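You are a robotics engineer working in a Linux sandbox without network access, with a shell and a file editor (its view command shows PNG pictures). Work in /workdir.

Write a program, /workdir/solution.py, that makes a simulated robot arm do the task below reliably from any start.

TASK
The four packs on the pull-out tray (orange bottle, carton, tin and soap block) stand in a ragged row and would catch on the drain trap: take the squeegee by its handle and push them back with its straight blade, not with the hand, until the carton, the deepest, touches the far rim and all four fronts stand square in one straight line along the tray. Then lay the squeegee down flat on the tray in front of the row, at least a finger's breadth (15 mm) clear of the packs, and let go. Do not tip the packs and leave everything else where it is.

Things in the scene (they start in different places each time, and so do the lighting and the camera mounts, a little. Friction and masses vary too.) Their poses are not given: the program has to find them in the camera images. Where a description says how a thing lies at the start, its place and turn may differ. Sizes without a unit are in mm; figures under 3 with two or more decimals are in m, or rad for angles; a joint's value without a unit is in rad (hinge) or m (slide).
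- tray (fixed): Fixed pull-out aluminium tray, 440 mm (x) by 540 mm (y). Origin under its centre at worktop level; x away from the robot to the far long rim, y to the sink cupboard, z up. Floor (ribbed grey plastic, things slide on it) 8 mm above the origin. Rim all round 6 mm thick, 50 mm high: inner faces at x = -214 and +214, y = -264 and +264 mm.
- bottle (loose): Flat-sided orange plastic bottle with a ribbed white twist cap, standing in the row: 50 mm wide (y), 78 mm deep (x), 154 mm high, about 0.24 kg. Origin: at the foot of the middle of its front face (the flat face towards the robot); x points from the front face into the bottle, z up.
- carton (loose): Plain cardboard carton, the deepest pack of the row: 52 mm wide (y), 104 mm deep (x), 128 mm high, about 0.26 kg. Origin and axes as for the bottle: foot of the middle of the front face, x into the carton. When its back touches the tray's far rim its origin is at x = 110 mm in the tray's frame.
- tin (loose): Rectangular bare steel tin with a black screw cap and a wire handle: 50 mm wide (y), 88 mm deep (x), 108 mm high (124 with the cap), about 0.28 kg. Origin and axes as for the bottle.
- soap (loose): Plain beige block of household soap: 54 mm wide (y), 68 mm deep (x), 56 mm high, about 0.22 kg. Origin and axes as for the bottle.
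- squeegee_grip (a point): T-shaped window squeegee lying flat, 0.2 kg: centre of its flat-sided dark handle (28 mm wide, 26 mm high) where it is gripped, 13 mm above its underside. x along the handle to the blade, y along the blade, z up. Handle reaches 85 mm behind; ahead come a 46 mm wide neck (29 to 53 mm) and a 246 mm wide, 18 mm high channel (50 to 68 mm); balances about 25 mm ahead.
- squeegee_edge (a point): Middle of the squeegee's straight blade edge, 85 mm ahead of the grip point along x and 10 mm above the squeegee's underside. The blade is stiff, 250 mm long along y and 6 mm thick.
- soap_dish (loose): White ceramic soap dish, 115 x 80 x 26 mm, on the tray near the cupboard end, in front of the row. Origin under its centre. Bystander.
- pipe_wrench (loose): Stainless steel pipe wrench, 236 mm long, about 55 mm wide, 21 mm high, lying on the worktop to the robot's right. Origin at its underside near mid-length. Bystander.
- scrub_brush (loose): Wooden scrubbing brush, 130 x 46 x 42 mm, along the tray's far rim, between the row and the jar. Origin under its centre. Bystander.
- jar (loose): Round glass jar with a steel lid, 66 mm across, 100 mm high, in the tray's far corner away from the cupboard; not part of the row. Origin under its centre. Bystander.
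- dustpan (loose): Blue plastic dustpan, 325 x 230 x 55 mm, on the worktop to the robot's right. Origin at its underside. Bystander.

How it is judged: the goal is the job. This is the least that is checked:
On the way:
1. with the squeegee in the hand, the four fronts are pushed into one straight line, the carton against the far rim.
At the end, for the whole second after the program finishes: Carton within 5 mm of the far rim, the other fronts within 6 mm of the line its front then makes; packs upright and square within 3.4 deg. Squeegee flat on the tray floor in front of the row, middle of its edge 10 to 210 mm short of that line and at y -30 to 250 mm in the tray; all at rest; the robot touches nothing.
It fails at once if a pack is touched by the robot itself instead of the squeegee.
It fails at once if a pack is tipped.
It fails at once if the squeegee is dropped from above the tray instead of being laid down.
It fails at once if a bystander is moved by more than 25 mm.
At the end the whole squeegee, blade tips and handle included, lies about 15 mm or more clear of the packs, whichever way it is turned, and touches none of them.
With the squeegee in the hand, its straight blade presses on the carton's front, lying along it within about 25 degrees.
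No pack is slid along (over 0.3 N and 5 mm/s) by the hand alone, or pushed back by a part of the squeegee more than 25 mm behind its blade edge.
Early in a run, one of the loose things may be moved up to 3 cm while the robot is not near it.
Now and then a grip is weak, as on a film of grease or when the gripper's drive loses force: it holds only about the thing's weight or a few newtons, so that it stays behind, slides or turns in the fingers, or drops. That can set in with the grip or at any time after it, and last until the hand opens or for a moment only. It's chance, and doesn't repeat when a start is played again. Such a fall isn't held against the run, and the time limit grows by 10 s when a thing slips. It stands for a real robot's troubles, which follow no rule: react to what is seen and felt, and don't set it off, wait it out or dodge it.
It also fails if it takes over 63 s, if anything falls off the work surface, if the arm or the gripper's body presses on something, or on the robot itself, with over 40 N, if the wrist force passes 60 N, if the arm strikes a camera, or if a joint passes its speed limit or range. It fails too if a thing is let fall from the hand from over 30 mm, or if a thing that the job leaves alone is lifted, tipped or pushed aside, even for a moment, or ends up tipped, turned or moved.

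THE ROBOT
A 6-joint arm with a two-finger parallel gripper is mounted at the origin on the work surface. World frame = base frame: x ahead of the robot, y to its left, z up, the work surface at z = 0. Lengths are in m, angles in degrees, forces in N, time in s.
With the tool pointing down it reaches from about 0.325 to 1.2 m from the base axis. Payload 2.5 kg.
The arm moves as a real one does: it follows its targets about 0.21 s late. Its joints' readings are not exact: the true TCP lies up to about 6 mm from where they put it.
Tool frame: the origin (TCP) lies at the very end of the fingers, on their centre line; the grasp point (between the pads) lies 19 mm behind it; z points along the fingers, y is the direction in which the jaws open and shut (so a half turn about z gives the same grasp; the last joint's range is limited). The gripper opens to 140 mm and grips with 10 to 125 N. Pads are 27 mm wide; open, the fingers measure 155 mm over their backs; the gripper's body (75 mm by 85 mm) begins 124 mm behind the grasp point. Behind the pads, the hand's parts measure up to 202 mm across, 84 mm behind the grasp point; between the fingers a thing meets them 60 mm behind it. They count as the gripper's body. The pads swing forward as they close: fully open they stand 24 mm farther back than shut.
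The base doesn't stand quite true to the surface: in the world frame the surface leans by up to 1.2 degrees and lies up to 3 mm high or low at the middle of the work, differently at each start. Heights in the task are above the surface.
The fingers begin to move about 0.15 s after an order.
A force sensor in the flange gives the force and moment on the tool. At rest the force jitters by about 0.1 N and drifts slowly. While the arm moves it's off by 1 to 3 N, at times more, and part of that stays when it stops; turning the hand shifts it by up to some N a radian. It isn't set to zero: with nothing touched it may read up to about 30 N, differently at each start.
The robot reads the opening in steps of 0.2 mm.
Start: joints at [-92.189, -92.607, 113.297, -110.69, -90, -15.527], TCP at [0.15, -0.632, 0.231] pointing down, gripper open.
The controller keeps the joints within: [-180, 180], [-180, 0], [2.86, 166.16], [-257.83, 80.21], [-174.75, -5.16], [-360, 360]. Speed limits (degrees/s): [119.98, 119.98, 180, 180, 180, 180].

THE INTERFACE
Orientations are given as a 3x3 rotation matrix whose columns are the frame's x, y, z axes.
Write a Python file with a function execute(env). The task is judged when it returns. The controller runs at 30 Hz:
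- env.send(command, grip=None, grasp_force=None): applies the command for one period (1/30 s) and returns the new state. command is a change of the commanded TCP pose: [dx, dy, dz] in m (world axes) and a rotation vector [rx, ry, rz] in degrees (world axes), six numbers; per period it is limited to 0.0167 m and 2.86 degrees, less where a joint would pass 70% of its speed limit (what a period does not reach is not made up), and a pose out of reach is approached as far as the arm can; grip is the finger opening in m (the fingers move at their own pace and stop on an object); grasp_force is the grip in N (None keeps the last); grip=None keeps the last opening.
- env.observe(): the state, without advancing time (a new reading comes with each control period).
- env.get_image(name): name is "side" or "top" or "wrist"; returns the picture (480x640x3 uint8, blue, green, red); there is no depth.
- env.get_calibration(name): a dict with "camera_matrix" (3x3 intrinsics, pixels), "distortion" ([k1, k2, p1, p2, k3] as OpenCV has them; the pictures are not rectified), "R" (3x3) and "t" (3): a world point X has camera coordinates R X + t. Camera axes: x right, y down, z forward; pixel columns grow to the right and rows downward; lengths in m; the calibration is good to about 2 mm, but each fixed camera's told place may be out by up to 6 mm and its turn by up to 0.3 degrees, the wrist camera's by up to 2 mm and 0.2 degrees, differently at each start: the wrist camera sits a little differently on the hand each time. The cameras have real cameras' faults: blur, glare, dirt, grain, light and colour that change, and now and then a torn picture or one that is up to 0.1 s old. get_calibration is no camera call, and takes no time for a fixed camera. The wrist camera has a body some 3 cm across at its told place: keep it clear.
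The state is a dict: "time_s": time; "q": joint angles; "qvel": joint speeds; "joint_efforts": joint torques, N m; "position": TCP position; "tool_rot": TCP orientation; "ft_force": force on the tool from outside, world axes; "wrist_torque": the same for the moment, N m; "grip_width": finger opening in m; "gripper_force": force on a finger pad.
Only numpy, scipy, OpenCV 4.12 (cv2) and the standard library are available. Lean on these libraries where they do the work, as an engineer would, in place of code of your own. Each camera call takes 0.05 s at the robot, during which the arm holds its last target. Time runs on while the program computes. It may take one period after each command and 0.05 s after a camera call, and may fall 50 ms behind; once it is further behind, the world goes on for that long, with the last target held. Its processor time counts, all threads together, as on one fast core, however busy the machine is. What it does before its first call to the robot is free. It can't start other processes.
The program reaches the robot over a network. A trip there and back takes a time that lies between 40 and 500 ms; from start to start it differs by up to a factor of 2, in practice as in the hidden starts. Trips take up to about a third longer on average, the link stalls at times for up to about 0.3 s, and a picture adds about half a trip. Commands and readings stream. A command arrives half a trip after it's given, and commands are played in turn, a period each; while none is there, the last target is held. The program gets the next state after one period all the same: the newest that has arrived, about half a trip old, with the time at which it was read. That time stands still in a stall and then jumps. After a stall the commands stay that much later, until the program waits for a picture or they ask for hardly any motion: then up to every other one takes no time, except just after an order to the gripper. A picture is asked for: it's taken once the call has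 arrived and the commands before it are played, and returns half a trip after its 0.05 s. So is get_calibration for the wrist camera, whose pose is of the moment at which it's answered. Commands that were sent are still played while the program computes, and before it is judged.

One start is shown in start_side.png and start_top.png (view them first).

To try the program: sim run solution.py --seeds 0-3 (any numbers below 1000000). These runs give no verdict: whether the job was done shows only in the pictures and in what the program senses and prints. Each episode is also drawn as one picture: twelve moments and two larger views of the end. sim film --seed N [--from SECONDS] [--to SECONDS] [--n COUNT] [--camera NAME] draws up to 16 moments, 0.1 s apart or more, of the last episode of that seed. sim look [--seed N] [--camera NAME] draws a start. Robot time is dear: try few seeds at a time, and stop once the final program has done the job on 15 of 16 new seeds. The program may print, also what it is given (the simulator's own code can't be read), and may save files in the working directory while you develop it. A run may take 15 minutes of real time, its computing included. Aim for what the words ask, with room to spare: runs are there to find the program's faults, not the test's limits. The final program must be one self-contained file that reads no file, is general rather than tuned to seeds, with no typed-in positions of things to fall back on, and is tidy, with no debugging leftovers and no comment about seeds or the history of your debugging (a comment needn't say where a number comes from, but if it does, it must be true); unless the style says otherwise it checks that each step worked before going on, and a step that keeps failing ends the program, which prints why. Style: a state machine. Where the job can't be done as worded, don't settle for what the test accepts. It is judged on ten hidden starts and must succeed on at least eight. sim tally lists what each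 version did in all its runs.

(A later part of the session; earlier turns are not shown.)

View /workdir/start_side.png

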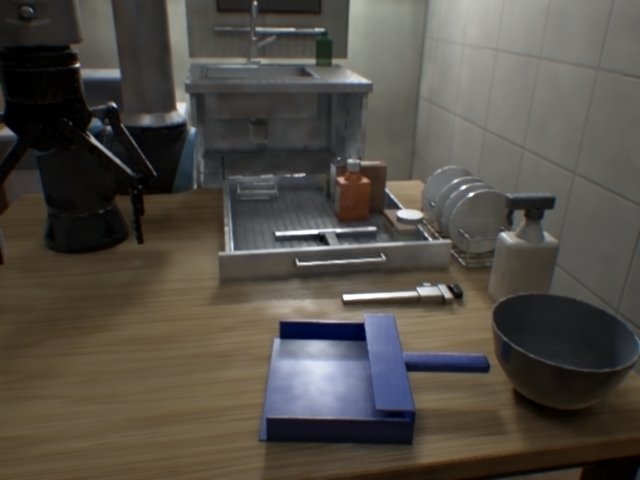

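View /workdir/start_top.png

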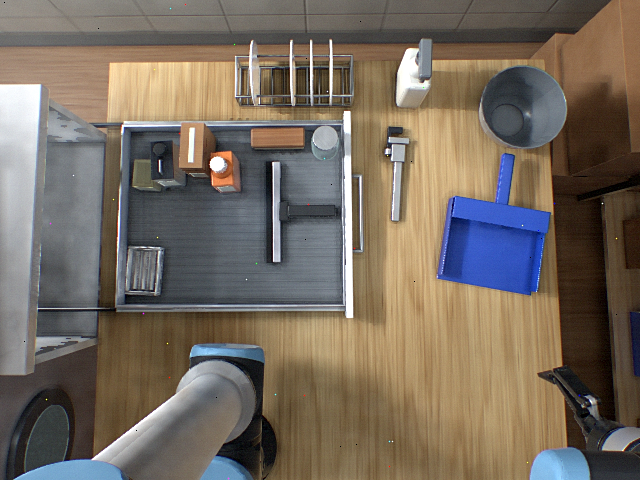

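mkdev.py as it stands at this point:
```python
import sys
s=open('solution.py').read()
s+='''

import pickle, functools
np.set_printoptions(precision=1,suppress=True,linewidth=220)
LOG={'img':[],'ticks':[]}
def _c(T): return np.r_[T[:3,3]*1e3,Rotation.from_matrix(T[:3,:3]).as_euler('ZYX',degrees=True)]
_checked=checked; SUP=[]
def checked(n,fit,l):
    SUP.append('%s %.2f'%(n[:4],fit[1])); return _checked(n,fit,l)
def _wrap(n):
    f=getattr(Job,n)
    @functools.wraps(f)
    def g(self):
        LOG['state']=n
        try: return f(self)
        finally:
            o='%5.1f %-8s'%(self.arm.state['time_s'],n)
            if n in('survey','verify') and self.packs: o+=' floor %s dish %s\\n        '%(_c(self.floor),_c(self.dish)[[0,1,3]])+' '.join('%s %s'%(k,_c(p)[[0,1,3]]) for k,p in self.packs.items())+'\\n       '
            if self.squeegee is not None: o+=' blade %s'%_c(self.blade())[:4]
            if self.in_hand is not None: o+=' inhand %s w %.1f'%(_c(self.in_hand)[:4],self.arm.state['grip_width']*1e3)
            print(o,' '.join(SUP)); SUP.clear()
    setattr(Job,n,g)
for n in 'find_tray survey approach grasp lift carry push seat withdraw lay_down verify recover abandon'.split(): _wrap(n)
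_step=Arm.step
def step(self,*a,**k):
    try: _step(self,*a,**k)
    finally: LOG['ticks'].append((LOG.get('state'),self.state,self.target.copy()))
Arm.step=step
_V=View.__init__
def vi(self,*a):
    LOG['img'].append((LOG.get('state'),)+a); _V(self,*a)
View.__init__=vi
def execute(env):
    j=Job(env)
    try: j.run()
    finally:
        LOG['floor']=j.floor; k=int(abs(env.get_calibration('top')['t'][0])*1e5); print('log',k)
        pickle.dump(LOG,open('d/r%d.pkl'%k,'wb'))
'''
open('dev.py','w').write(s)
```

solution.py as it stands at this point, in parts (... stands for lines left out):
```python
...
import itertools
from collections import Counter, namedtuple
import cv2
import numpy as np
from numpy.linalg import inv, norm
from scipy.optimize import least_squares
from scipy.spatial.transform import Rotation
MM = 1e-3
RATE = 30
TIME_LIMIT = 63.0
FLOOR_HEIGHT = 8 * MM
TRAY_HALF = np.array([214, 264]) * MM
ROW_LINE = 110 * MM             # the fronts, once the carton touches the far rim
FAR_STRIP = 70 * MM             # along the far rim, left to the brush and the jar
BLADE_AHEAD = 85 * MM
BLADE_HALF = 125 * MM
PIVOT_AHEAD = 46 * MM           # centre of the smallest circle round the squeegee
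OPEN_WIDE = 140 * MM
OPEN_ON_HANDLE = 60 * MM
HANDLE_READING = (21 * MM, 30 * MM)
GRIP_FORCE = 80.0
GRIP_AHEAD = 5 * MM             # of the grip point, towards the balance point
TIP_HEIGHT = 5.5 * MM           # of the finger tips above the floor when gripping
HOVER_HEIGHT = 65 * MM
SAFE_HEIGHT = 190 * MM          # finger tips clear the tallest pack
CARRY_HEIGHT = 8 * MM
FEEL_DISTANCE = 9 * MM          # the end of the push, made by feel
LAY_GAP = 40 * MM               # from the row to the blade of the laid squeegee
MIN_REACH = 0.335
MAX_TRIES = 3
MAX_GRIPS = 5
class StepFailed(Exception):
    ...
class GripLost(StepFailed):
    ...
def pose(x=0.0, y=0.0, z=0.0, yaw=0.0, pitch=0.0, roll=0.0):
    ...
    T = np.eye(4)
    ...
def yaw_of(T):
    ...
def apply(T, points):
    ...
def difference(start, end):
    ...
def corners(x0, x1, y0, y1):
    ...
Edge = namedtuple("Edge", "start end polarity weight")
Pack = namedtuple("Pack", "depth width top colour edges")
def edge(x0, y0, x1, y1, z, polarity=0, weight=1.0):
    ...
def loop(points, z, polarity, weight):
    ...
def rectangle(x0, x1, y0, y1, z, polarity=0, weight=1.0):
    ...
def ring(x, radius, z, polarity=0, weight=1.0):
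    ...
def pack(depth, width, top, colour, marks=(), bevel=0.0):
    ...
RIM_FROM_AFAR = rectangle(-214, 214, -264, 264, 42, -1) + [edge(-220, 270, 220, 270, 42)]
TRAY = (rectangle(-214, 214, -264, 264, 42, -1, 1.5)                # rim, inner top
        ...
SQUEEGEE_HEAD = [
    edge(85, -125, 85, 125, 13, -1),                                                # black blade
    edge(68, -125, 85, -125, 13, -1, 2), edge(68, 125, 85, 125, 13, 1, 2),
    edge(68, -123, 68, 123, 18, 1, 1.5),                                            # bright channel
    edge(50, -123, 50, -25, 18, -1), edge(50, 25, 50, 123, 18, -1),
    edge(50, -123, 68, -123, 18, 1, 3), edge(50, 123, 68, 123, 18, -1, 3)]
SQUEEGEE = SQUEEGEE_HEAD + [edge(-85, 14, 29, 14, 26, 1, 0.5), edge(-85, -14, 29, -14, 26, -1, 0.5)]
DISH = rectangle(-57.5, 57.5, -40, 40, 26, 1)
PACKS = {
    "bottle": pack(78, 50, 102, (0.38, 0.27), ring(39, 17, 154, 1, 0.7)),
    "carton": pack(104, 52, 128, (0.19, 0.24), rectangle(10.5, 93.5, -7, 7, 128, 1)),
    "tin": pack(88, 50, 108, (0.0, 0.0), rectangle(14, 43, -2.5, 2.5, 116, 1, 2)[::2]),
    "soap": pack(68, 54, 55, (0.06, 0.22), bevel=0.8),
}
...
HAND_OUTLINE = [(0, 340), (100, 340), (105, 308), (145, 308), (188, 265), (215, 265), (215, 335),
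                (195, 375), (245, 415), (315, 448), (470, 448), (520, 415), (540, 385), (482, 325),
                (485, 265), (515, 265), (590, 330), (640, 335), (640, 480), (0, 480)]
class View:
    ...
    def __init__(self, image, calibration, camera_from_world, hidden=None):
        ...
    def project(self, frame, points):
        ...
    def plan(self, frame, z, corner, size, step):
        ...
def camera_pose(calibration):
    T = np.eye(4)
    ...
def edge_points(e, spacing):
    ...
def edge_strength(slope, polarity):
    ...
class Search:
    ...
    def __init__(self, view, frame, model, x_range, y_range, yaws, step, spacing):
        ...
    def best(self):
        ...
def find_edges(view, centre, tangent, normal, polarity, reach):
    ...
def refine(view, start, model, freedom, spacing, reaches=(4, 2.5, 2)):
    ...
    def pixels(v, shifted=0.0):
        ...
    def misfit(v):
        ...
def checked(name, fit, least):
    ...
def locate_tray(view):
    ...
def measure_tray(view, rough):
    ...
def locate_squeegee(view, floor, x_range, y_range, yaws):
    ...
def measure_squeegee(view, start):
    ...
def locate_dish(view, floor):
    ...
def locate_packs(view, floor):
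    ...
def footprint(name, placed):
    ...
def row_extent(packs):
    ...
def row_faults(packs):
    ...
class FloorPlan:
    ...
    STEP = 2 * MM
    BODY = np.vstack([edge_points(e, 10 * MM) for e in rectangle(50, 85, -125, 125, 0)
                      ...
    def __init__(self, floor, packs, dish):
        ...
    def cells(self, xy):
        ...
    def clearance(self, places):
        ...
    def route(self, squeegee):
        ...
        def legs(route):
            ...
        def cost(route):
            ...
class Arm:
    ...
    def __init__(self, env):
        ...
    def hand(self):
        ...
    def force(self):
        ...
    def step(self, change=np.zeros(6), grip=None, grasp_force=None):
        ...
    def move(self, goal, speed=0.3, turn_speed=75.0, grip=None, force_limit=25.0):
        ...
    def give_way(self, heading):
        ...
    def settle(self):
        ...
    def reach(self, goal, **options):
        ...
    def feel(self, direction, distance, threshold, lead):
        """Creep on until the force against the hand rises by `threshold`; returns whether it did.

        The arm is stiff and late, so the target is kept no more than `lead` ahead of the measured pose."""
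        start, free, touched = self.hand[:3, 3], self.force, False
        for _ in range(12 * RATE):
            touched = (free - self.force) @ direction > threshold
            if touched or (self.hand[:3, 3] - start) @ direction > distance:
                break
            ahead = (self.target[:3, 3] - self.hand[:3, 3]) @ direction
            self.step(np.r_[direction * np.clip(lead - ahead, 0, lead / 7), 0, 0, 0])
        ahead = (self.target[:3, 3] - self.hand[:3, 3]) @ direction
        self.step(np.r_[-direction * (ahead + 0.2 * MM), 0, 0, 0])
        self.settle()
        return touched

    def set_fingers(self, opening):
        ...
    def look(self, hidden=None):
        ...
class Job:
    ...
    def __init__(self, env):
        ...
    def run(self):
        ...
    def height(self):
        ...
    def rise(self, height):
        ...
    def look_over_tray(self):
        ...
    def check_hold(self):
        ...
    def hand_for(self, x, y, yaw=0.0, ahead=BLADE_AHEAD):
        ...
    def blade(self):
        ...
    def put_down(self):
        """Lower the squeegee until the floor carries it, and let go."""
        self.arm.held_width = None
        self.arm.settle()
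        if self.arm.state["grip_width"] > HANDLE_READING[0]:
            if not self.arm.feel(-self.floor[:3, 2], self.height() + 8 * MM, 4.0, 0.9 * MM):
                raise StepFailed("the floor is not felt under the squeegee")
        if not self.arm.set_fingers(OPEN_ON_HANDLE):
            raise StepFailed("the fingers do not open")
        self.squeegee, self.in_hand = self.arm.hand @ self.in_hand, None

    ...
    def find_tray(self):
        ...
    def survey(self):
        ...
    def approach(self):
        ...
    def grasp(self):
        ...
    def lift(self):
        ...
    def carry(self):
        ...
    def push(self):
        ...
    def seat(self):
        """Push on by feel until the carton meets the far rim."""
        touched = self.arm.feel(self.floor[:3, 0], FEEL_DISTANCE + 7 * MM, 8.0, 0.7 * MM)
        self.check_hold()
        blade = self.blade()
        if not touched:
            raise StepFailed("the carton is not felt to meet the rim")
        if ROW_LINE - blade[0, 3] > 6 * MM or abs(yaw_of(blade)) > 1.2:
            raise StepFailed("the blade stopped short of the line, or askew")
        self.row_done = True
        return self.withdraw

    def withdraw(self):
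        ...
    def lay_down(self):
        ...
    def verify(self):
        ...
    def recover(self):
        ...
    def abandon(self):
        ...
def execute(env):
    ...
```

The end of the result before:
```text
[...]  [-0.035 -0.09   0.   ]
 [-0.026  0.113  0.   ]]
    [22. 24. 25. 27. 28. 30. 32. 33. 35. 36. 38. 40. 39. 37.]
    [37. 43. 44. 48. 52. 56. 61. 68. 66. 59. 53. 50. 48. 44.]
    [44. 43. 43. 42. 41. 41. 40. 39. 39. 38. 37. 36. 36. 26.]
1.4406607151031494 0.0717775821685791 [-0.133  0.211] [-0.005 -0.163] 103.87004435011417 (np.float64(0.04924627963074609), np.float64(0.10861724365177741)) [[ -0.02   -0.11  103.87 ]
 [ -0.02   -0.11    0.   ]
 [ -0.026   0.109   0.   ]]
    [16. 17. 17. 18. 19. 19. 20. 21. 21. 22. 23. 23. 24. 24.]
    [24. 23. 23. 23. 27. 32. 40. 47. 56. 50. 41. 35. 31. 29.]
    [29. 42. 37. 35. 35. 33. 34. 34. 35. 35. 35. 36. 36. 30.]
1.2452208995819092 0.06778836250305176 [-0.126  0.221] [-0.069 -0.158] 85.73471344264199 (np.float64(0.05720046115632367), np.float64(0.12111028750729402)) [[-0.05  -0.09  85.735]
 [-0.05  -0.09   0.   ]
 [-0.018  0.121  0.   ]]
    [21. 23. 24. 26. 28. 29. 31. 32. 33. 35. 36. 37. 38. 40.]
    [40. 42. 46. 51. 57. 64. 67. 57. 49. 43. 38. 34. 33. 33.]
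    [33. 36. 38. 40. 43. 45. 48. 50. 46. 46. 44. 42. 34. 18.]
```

```bash
cd /workdir; sim run dev.py --seeds 10-12
```

```text
seed 10: stopped at 63.00 s: out of time (63.0 s, 0.97 s of it while the program computed)
  peaks (forces smoothed over 0.04 s; joint_speed as a share of its limit): {'wrist_N': 18.02, 'joint_speed': 0.47}
  printed:
      0.0 find_tray tray 0.67
      4.0 survey   floor [531.8   0.1   4.3   0.3   1.2   1.1] dish [-129.5  222.7   -1.3]
            carton [87.2 87.7  2.3] bottle [81.6 24.2  4. ] soap [ 88.3 157.8   2.5] tin [ 54.6 222.9   2.2]
            blade [-33.1 -69.3   2.2  93.9] tray 0.41 cart 0.49 bott 0.43 soap 0.48 tin 0.57 soap 0.70 sque 0.67
      7.3 approach blade [-32.  -71.4   2.8  93.9] sque 0.63
      9.9 grasp    blade [-34.1 -71.9   3.4  93.8] inhand [-5.   2.6 -5.3 -0.1] w 24.3 sque 0.62
     10.9 lift     blade [-34.9 -71.5  10.7  93.9] inhand [-5.1  2.6 -5.5 -0. ] w 24.3 sque 0.64
     16.9 carry    blade [ 17.7 123.3  11.   -0. ] inhand [-4.9  2.6 -4.4 -0. ] w 24.3 sque 0.64 sque 0.61 sque 0.56
     22.4 push     blade [100.6 123.7  10.1   0. ] inhand [-5.1  2.8 -4.9  0. ] w 24.3 sque 0.55
     34.8 seat     blade [111.3 123.6  10.2  -0.1] inhand [-5.1  2.7 -4.8 -0.1] w 24.3 sque 0.57
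    34.8 s, seat: the carton is not felt to meet the rim
     42.9 recover  blade [ 96.7 123.5   1.8  -0.1] 
     46.1 survey   floor [531.2  11.7   4.9   0.1   1.    1. ] dish [-129.6  210.5   -0.9]
            carton [110.5  76.    0.1] bottle [110.9  12.1   0.8] soap [111.  145.2   0.1] tin [109.7 211.4   0.3]
            blade [ 95.1 110.5   2.7   0.1] tray 0.44 cart 0.46 bott 0.41 soap 0.54 tin 0.58 soap 0.64 sque 0.70
     49.7 approach blade [ 96.8 112.5   1.3   0.1] sque 0.57
     52.3 grasp    blade [ 97.5 115.    1.7   0. ] inhand [-4.8  2.6 -5.6 -0.1] w 24.3 sque 0.56
     53.4 lift     blade [ 96.5 115.2   8.2   0.1] inhand [-5.   2.5 -6.2 -0. ] w 24.1 sque 0.59
     54.3 carry    blade [ 97.4 111.9   9.    0. ] inhand [-5.   2.5 -6.3 -0. ] w 24.1 sque 0.57
     55.3 push     blade [100.8 111.8   9.    0. ] inhand [-5.   2.5 -6.4 -0. ] w 24.1 sque 0.55
     62.9 seat     blade [100.8 111.8   9.    0. ] inhand [-5.   2.5 -6.4 -0. ] w 24.1 
seed 11: stopped at 63.00 s: out of time (63.0 s, 0.91 s of it while the program computed)
  peaks (forces smoothed over 0.04 s; joint_speed as a share of its limit): {'wrist_N': 16.03, 'joint_speed': 0.47}
  printed:
      0.0 find_tray tray 0.35
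      3.9 survey   floor [486.   -3.4  -2.4   0.2  -0.5   0. ] dish [-130.9  208.4   -0.1]
            carton [ 87.1 209.4   0.6] bottle [93.  74.2 -1. ] soap [65.7  8.  -1.2] tin [ 95.3 145.6  -5. ]
            blade [-18.6 -76.1   3.  101.2] tray 0.49 cart 0.46 bott 0.57 soap 0.59 tin 0.53 soap 0.60 sque 0.65
      7.2 approach blade [-18.5 -77.4   2.4 101. ] sque 0.60
      9.8 grasp    blade [-18.7 -78.    2.9 101. ] inhand [-5.3  0.7 -5.4 -0. ] w 24.3 sque 0.55
     10.9 lift     blade [-19.2 -77.7  10.4 101.1] inhand [-5.3  0.6 -5.4  0. ] w 24.3 sque 0.59
     16.9 carry    blade [ 28.9 108.6  10.   -0. ] inhand [-5.4  0.5 -5.1  0. ] w 24.3 sque 0.59 sque 0.67 sque 0.63
     22.1 push     blade [100.9 108.8  10.4   0. ] inhand [-5.3  0.6 -5.   0. ] w 24.3 sque 0.61
     34.5 seat     blade [107.1 108.9  10.5   0.2] inhand [-5.3  0.5 -4.8  0.2] w 24.3 sque 0.57
    34.5 s, seat: the carton is not felt to meet the rim
     41.0 recover  blade [ 92.6 109.    2.4   0.2] 
     46.2 survey   floor [485.9  -3.8  -2.5   0.1  -0.5   0. ] dish [-130.8  208.1   -0.2]
            carton [110.4 210.2  -0.4] bottle [111.8  74.5  -0. ] soap [112.    7.8  -0. ] tin [110.6 146.5  -0.9]
            blade [ 95.5 109.2   3.7  -0.1] tray 0.43 cart 0.49 bott 0.59 soap 0.60 tin 0.65 soap 0.58 sque 0.69
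     49.6 approach blade [ 92.8 108.8   1.1  -0.1] sque 0.59
     52.3 grasp    blade [ 93.3 109.    1.6  -0.2] inhand [-4.9  0.4 -5.4 -0.1] w 24.3 sque 0.62
     53.4 lift     blade [ 92.5 109.1   8.7  -0.1] inhand [-5.1  0.2 -5.6  0. ] w 24.3 sque 0.58
     54.5 carry    blade [ 86. 109.   9.  -0.] inhand [-5.1  0.2 -5.5  0. ] w 24.3 sque 0.58
     55.9 push     blade [101.  109.    9.   -0.1] inhand [-4.9  0.4 -5.4 -0.1] w 24.3 sque 0.54
     62.9 seat     blade [101.  109.    9.   -0.1] inhand [-4.9  0.4 -5.4 -0.1] w 24.3 
seed 12: stopped at 73.00 s: out of time (73.0 s, 0.8 s of it while the program computed)
  peaks (forces smoothed over 0.04 s; joint_speed as a share of its limit): {'wrist_N': 19.01, 'joint_speed': 0.48}
  printed:
      0.0 find_tray tray 0.73
      3.8 survey   floor [527.2 -89.8   5.1   0.1  -0.8   0. ] dish [-124.8  212.1    2.9]
            carton [62.9 14.1  4.5] bottle [ 59.5 207.8  -3.8] soap [68.3 79.3  2. ] tin [ 62.  148.3  -7.4]
            blade [-80.8 -70.1  16.1 100.9] tray 0.62 cart 0.54 bott 0.55 soap 0.64 tin 0.47 soap 0.84 sque 0.70
      7.0 approach blade [-78.3 -74.8   2.3 100.8] sque 0.67
      9.6 grasp    blade [-79.6 -75.5   2.7 100.7] inhand [-5.1  1.9 -5.7 -0.1] w 24.1 sque 0.58
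     10.7 lift     blade [-80.  -75.1   9.9 100.8] inhand [-5.1  1.8 -5.8 -0. ] w 24.1 sque 0.59
     16.9 carry    blade [ 21.7 111.   10.1  -0. ] inhand [-5.1  2.1 -6.  -0.2] w 24.1 sque 0.60 sque 0.64 sque 0.58
     22.4 push     blade [101.  111.1  10.5   0.2] inhand [-5.   1.9 -5.7 -0.1] w 24.1 sque 0.57
     34.8 seat     blade [111.6 110.9  10.5  -0.1] inhand [-4.9  2.1 -5.6 -0.3] w 24.1 sque 0.59
    34.8 s, seat: the carton is not felt to meet the rim
     41.9 recover  blade [ 97.1 110.7   0.9  -0.1] 
     47.0 survey   floor [527.3 -90.1   4.9   0.1  -0.7   0.1] dish [-125.   211.9    2.8]
            carton [110.6  13.7   0.3] bottle [110.8 207.2   2.4] soap [111.3  79.6  -0.2] tin [109.7 147.8  -1.4]
            blade [ 95.2 110.7   1.7   0. ] tray 0.54 cart 0.49 bott 0.42 soap 0.75 tin 0.52 soap 0.83 sque 0.67
     50.5 approach blade [ 96.8 110.8  -0.3  -0. ] sque 0.61
     53.1 grasp    blade [ 97.5 112.    0.3  -0.2] inhand [-4.8  1.5 -5.4 -0.2] w 24.1 sque 0.61
     53.1 lift     blade [ 97.5 112.    0.3  -0.2] inhand [-4.8  1.5 -5.4 -0.2] w 26.8 
    53.1 s, lift: the opening of the fingers changed
     57.1 recover  blade [ 97.  112.1  -5.4  -0.2] 
     58.0 approach blade [ 96.9 112.6  -0.   -0.1] sque 0.63
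     60.6 grasp    blade [ 97.5 113.9   0.4  -0.2] inhand [-4.9  1.5 -5.6 -0.1] w 24.1 sque 0.61
     61.7 lift     blade [ 96.8 114.1   7.4  -0.2] inhand [-5.   1.5 -5.8 -0.1] w 24.1 sque 0.60
     62.7 carry    blade [ 96.9 110.5   7.8   0. ] inhand [-5.1  1.5 -5.8 -0.1] w 24.1 sque 0.61
     63.7 push     blade [100.8 110.5   7.7   0. ] inhand [-5.1  1.5 -5.9 -0.1] w 24.1 sque 0.59
     72.9 seat     blade [100.8 110.5   7.7   0. ] inhand [-5.1  1.5 -5.9 -0.1] w 24.1 
seed 10 drawn, picture: /workdir/pics/film_17_10.png
seed 11 drawn, picture: /workdir/pics/film_17_11.png
seed 12 drawn, picture: /workdir/pics/film_17_12.png
3 run
```

```bash
cd /workdir; ls d; cat > t8.py <<'E'
import pickle,glob,sys,numpy as np,cv2
fs=sys.argv[1:] or sorted(glob.glob('d/r*.pkl'))
out=[]
for f in fs:
    L=pickle.load(open(f,'rb')); T=[t for t in L['ticks'] if t[0] in('push','seat','withdraw','lay_down','recover')][:900]
    im=np.full((400,1900,3),255,np.uint8)
    F=np.array([t[1]['ft_force'] for t in T]);F-=F[0]; P=np.array([t[1]['position'] for t in T]); C=np.array([t[2][:3,3] for t in T])
    def pl(y,c): cv2.polylines(im,[np.int32(np.c_[np.arange(len(y))*2,np.clip(200-y,0,399)])],0,c)
    for k in range(-20,21,5): cv2.line(im,(0,200-k*10),(1900,200-k*10),(220,220,220))
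    pl(F[:,0]*10,(0,0,255));pl(F[:,2]*10,(255,0,0));pl((C-P)[:,0]*1e5,(0,160,0));pl((C-P)[:,2]*1e5,(160,160,0));pl((P[:,0]-P[:,0].max())*1e4+150,(0,0,0))
    for i in range(1,len(T)):
        if T[i][0]!=T[i-1][0]: cv2.putText(im,'|'+T[i][0],(2*i,20),0,.6,(0,0,0))
    out.append(im)
cv2.imwrite('m.png',np.vstack(out))
E
python3 t8.py
```

View /workdir/pics/film_17_10.png

```text
p18333.pkl
p19484.pkl
p19539.pkl
p19721.pkl
p21580.pkl
q18681.pkl
q20025.pkl
q21799.pkl
q22875.pkl
Traceback (most recent call last):
  File "/workdir/t8.py", line 14, in <module>
    cv2.imwrite('m.png',np.vstack(out))
                        ~~~~~~~~~^^^^^
ValueError: need at least one array to concatenate
```

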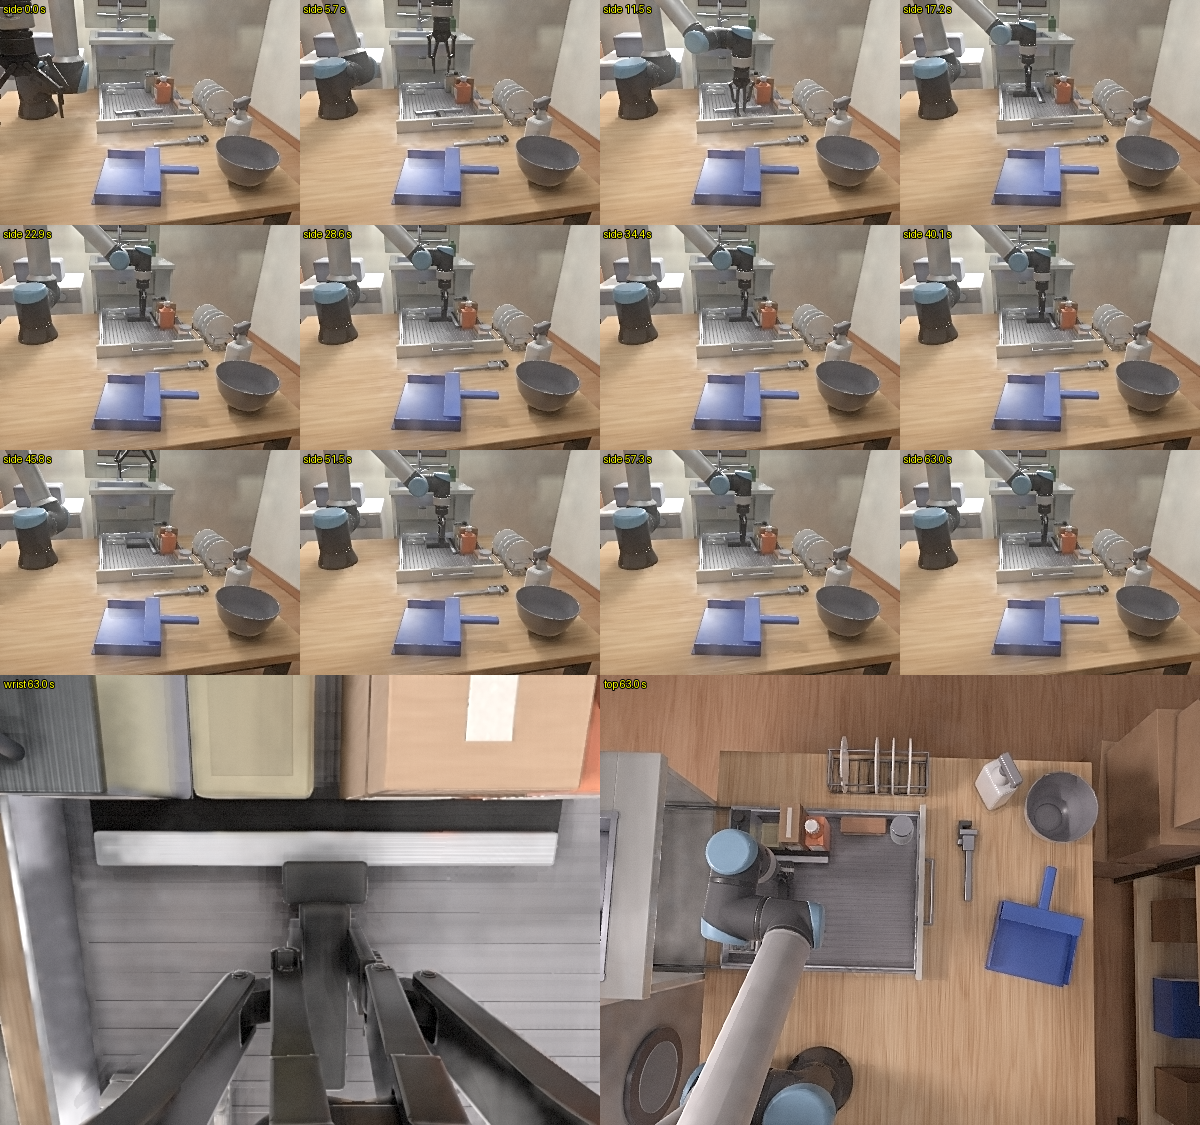

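```bash
cd /workdir; python3 - <<'E'
s=open('mkdev.py').read()
s=s.replace("    j=Job(env)\n","    j=Job(env); k=int(abs(env.get_calibration('top')['t'][0])*1e5); print('log',k)\n").replace("; k=int(abs(env.get_calibration('top')['t'][0])*1e5); print('log',k)\n        pickle","\n        pickle")
open('mkdev.py','w').write(s)
s=open('solution.py').read()
s=s.replace("np.clip(lead - ahead, 0, lead / 7)","np.clip(lead - ahead, 0, CREEP_SPEED / RATE)").replace("8.0, 0.7 * MM","8.0, 1.8 * MM").replace("4.0, 0.9 * MM","4.0, 1.1 * MM").replace("LAY_GAP =","CREEP_SPEED = 3.5 * MM\nLAY_GAP =")
open('solution.py','w').write(s)
E
python3 mkdev.py; sim run dev.py --seeds 10-11; python3 t8.py
```

View /workdir/m.png

```text
seed 10: ran (46.06 s, 1.12 s of it while the program computed)
  peaks (forces smoothed over 0.04 s; joint_speed as a share of its limit): {'wrist_N': 18.53, 'joint_speed': 0.47}
  printed:
    log 22490
      0.0 find_tray tray 0.67
      4.0 survey   floor [531.8   0.1   4.3   0.3   1.2   1.1] dish [-129.5  222.7   -1.3]
            carton [87.2 87.7  2.3] bottle [81.6 24.2  4. ] soap [ 88.3 157.8   2.5] tin [ 54.6 222.9   2.2]
            blade [-33.1 -69.3   2.2  93.9] tray 0.41 cart 0.49 bott 0.43 soap 0.48 tin 0.57 soap 0.70 sque 0.67
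      7.3 approach blade [-32.  -71.4   2.9  93.9] sque 0.63
      9.9 grasp    blade [-34.4 -71.7   3.1  93.9] inhand [-5.   2.7 -5.4 -0.1] w 27.3 sque 0.60
     10.0 lift     blade [-34.4 -71.7   3.1  93.9] inhand [-5.   2.7 -5.4 -0.1] w 27.3 
    10.0 s, lift: the grip lost its force
     12.5 recover  blade [-34.5 -71.6   0.7  93.9] 
     13.4 approach blade [-34.7 -71.6   2.8  94. ] sque 0.60
     15.9 grasp    blade [-36.7 -71.9   3.4  93.8] inhand [-4.9  2.7 -5.4 -0.2] w 24.3 sque 0.55
     16.9 lift     blade [-37.4 -71.4  10.7  93.8] inhand [-4.9  2.7 -5.5 -0.2] w 24.3 sque 0.60
     22.8 carry    blade [ 17.6 123.3  10.9  -0. ] inhand [-4.8  2.6 -4.6 -0.1] w 24.3 sque 0.60 sque 0.61 sque 0.58
     28.4 push     blade [100.7 123.7  10.3   0. ] inhand [-5.   2.7 -5.  -0. ] w 24.3 sque 0.56
     32.4 seat     blade [111.3 123.6  10.4  -0. ] inhand [-5.   2.6 -5.  -0.1] w 24.3 sque 0.56
     34.0 withdraw blade [ 70.2 123.7  10.8   0.1] inhand [-5.   2.6 -5.1 -0. ] w 24.3 sque 0.61
     38.8 lay_down blade [ 70.4 123.6   1.4   0.1] 
    Done: the row is square at the rim and the squeegee lies 41 mm clear of it.
     44.1 verify   floor [531.1  11.7   4.8   0.1   1.    1. ] dish [-129.6  210.5   -1.1]
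            carton [110.5  75.9   0.1] bottle [111.   11.4   1.6] soap [110.9 140.2  -0.1] tin [110.  211.1   0.4]
            blade [ 68.8 110.4   2.1   0.1] tray 0.45 cart 0.46 bott 0.41 soap 0.41 tin 0.54 soap 0.62 sque 0.74
seed 11: ran (44.13 s, 1.01 s of it while the program computed)
  peaks (forces smoothed over 0.04 s; joint_speed as a share of its limit): {'wrist_N': 15.93, 'joint_speed': 0.47}
  printed:
    log 18364
      0.0 find_tray tray 0.35
      3.9 survey   floor [486.   -3.4  -2.4   0.2  -0.4   0.1] dish [-130.9  208.4   -0.1]
            carton [ 87.2 209.3   0.8] bottle [92.9 74.2 -1. ] soap [65.5  7.9 -1. ] tin [ 95.2 145.7  -5.1]
            blade [-18.7 -75.6   4.3 101.2] tray 0.48 cart 0.46 bott 0.57 soap 0.59 tin 0.53 soap 0.61 sque 0.63
      7.1 approach blade [-18.6 -77.4   2.4 101.1] sque 0.62
      9.7 grasp    blade [-19.  -77.7   2.8 101. ] inhand [-5.2  0.7 -5.3 -0.1] w 27.8 sque 0.57
      9.7 lift     blade [-19.  -77.7   2.8 101. ] inhand [-5.2  0.7 -5.3 -0.1] w 27.8 
    9.7 s, lift: the grip lost its force
     12.5 recover  blade [-19.1 -77.7  -0.3 101. ] 
     13.4 approach blade [-18.8 -77.6   2.7 101.2] sque 0.62
     16.0 grasp    blade [-19.1 -78.    3.1 101.1] inhand [-5.   0.7 -5.4 -0. ] w 24.3 sque 0.56
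     17.1 lift     blade [-19.5 -77.7  10.4 101.2] inhand [-5.1  0.6 -5.7  0. ] w 24.3 sque 0.57
     23.0 carry    blade [ 28.9 108.5  10.3  -0. ] inhand [-5.3  0.5 -5.3  0. ] w 24.3 sque 0.56 sque 0.68 sque 0.62
     28.2 push     blade [100.9 108.7  10.7  -0. ] inhand [-5.2  0.6 -5.1  0. ] w 24.3 sque 0.60
     31.2 seat     blade [107.2 108.9  10.7   0.2] inhand [-5.2  0.6 -5.   0.2] w 24.3 sque 0.58
     32.7 withdraw blade [ 70.3 108.2  10.8  -0.2] inhand [-5.2  0.5 -5.   0. ] w 24.3 sque 0.67
     36.9 lay_down blade [ 70.5 108.2   2.3  -0.2] 
    Done: the row is square at the rim and the squeegee lies 37 mm clear of it.
     42.2 verify   floor [485.9  -3.9  -2.6   0.2  -0.4   0. ] dish [-130.8  208.    -0.1]
            carton [110.3 210.4  -0.5] bottle [112.3  74.6   0.2] soap [112.4   7.6   0.3] tin [110.7 146.3  -0.8]
            blade [ 73.3 108.2   4.   -0.2] tray 0.44 cart 0.48 bott 0.54 soap 0.54 tin 0.62 soap 0.58 sque 0.70
seed 10 drawn, picture: /workdir/pics/film_19_10.png
seed 11 drawn, picture: /workdir/pics/film_19_11.png
2 run
```

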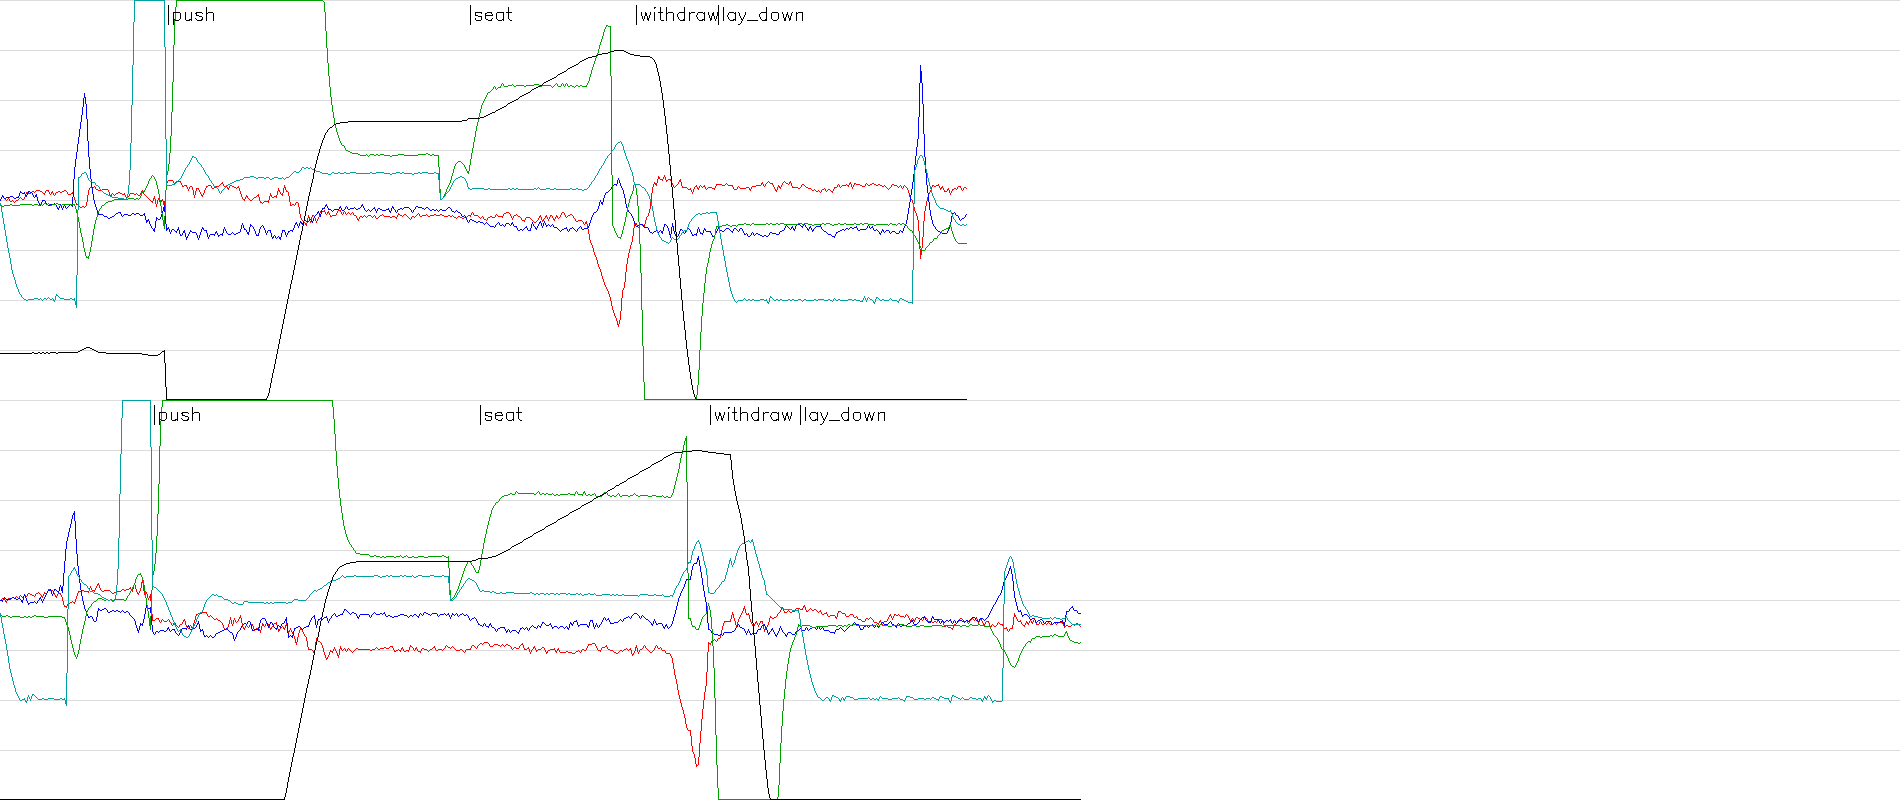

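```bash
cd /workdir; cat > t9.py <<'E'
from solution import *
import solution as S, pickle,glob,time,sys
np.set_printoptions(precision=1,suppress=True,linewidth=200)
def _c(T): return np.r_[T[:3,3]*1e3,Rotation.from_matrix(T[:3,:3]).as_euler('ZYX',degrees=True)]
def draw(v,T,model,im,s=1,col=(0,255,0)):
    for a,b,_,_ in model:
        p=(v.project(T,np.array([a,b]))+.5)*s-.5; cv2.line(im,tuple(np.int32(p[0]*16)),tuple(np.int32(p[1]*16)),col,1,cv2.LINE_AA,4)
if __name__=='__main__':
  out=[]
  for f in sys.argv[1:]:
    L=pickle.load(open(f,'rb')); I=L['img']; v=View(*I[0][1:]); R=locate_tray(v); print(_c(R)); a=cv2.resize(I[0][1][60:380,60:440],(960,720))
    a=cv2.resize(I[0][1],None,fx=2,fy=2); draw(v,R,RIM_FROM_AFAR,a,2); a=a[100:820,:960]
    w=View(*I[1][1:])
    for z in np.linspace(-9, 9, 5) * MM:
        start = Search(w, R @ pose(z=z), TRAY, (-0.024, 0.024), (-0.024, 0.024), np.arange(-1, 1.1, 0.5), 2 * MM, 40 * MM).best()
        T,q=refine(w, start, TRAY, [0.01, 0.01, 0.005, 1, 1, 1], 20 * MM, (3, 3, 2, 2)); print(_c(start),_c(T),round(q,3))
    print('final',_c(L['floor']),refine(w, L['floor'], TRAY, [0.01, 0.01, 0.005, 1, 1, 1], 20 * MM, (3, 3, 2, 2))[1])
    b=cv2.resize(I[1][1],None,fx=1.5,fy=1.5); out.append(np.hstack([a,b]))
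  cv2.imwrite('m.png',np.vstack(out))
E
python3 t9.py d/r22490.pkl d/r18364.pkl
```

View /workdir/m.png

```text
[539.9   8.7   8.   -0.4   0.    0. ]
[533.8   0.8  -1.   -0.4   0.    0. ] [535.4   2.   -3.2  -0.4   1.2  -0.8] 0.329
[529.8   0.8   3.5   0.1   0.    0. ] [531.8   0.1   4.3   0.3   1.2   1.1] 0.411
[529.8   0.8   8.    0.1   0.    0. ] [531.8   0.1   4.3   0.3   1.2   1.1] 0.411
[539.9   4.7  12.5  -0.4   0.    0. ] [542.    5.1   8.9   0.1   1.6   0.4] 0.253
[539.9   8.7  17.   -0.4   0.    0. ] [544.1   7.6  15.7   0.    1.    1.4] 0.265
final [531.1  11.7   4.8   0.1   1.    1. ] 0.44482882239368826
[482.8  -9.2   8.   -0.    0.    0. ]
[486.8  -3.2  -1.   -0.    0.    0. ] [486.   -3.4  -2.4   0.2  -0.4   0.1] 0.48
[486.8  12.8   3.5  -0.    0.    0. ] [486.1  15.1   0.2  -0.1   0.4  -0.5] 0.362
[496.8  -7.2   8.   -0.    0.    0. ] [498.7  -6.6   9.2   0.2  -1.1  -0.1] 0.317
[490.8   6.8  12.5  -0.    0.    0. ] [490.7   5.5  13.2   0.3  -0.7   0.2] 0.371
[490.8   8.8  17.   -0.    0.    0. ] [490.6   9.9  16.8  -0.    0.2  -0.6] 0.341
final [485.9  -3.9  -2.6   0.2  -0.4   0. ] 0.48062515565557845
```

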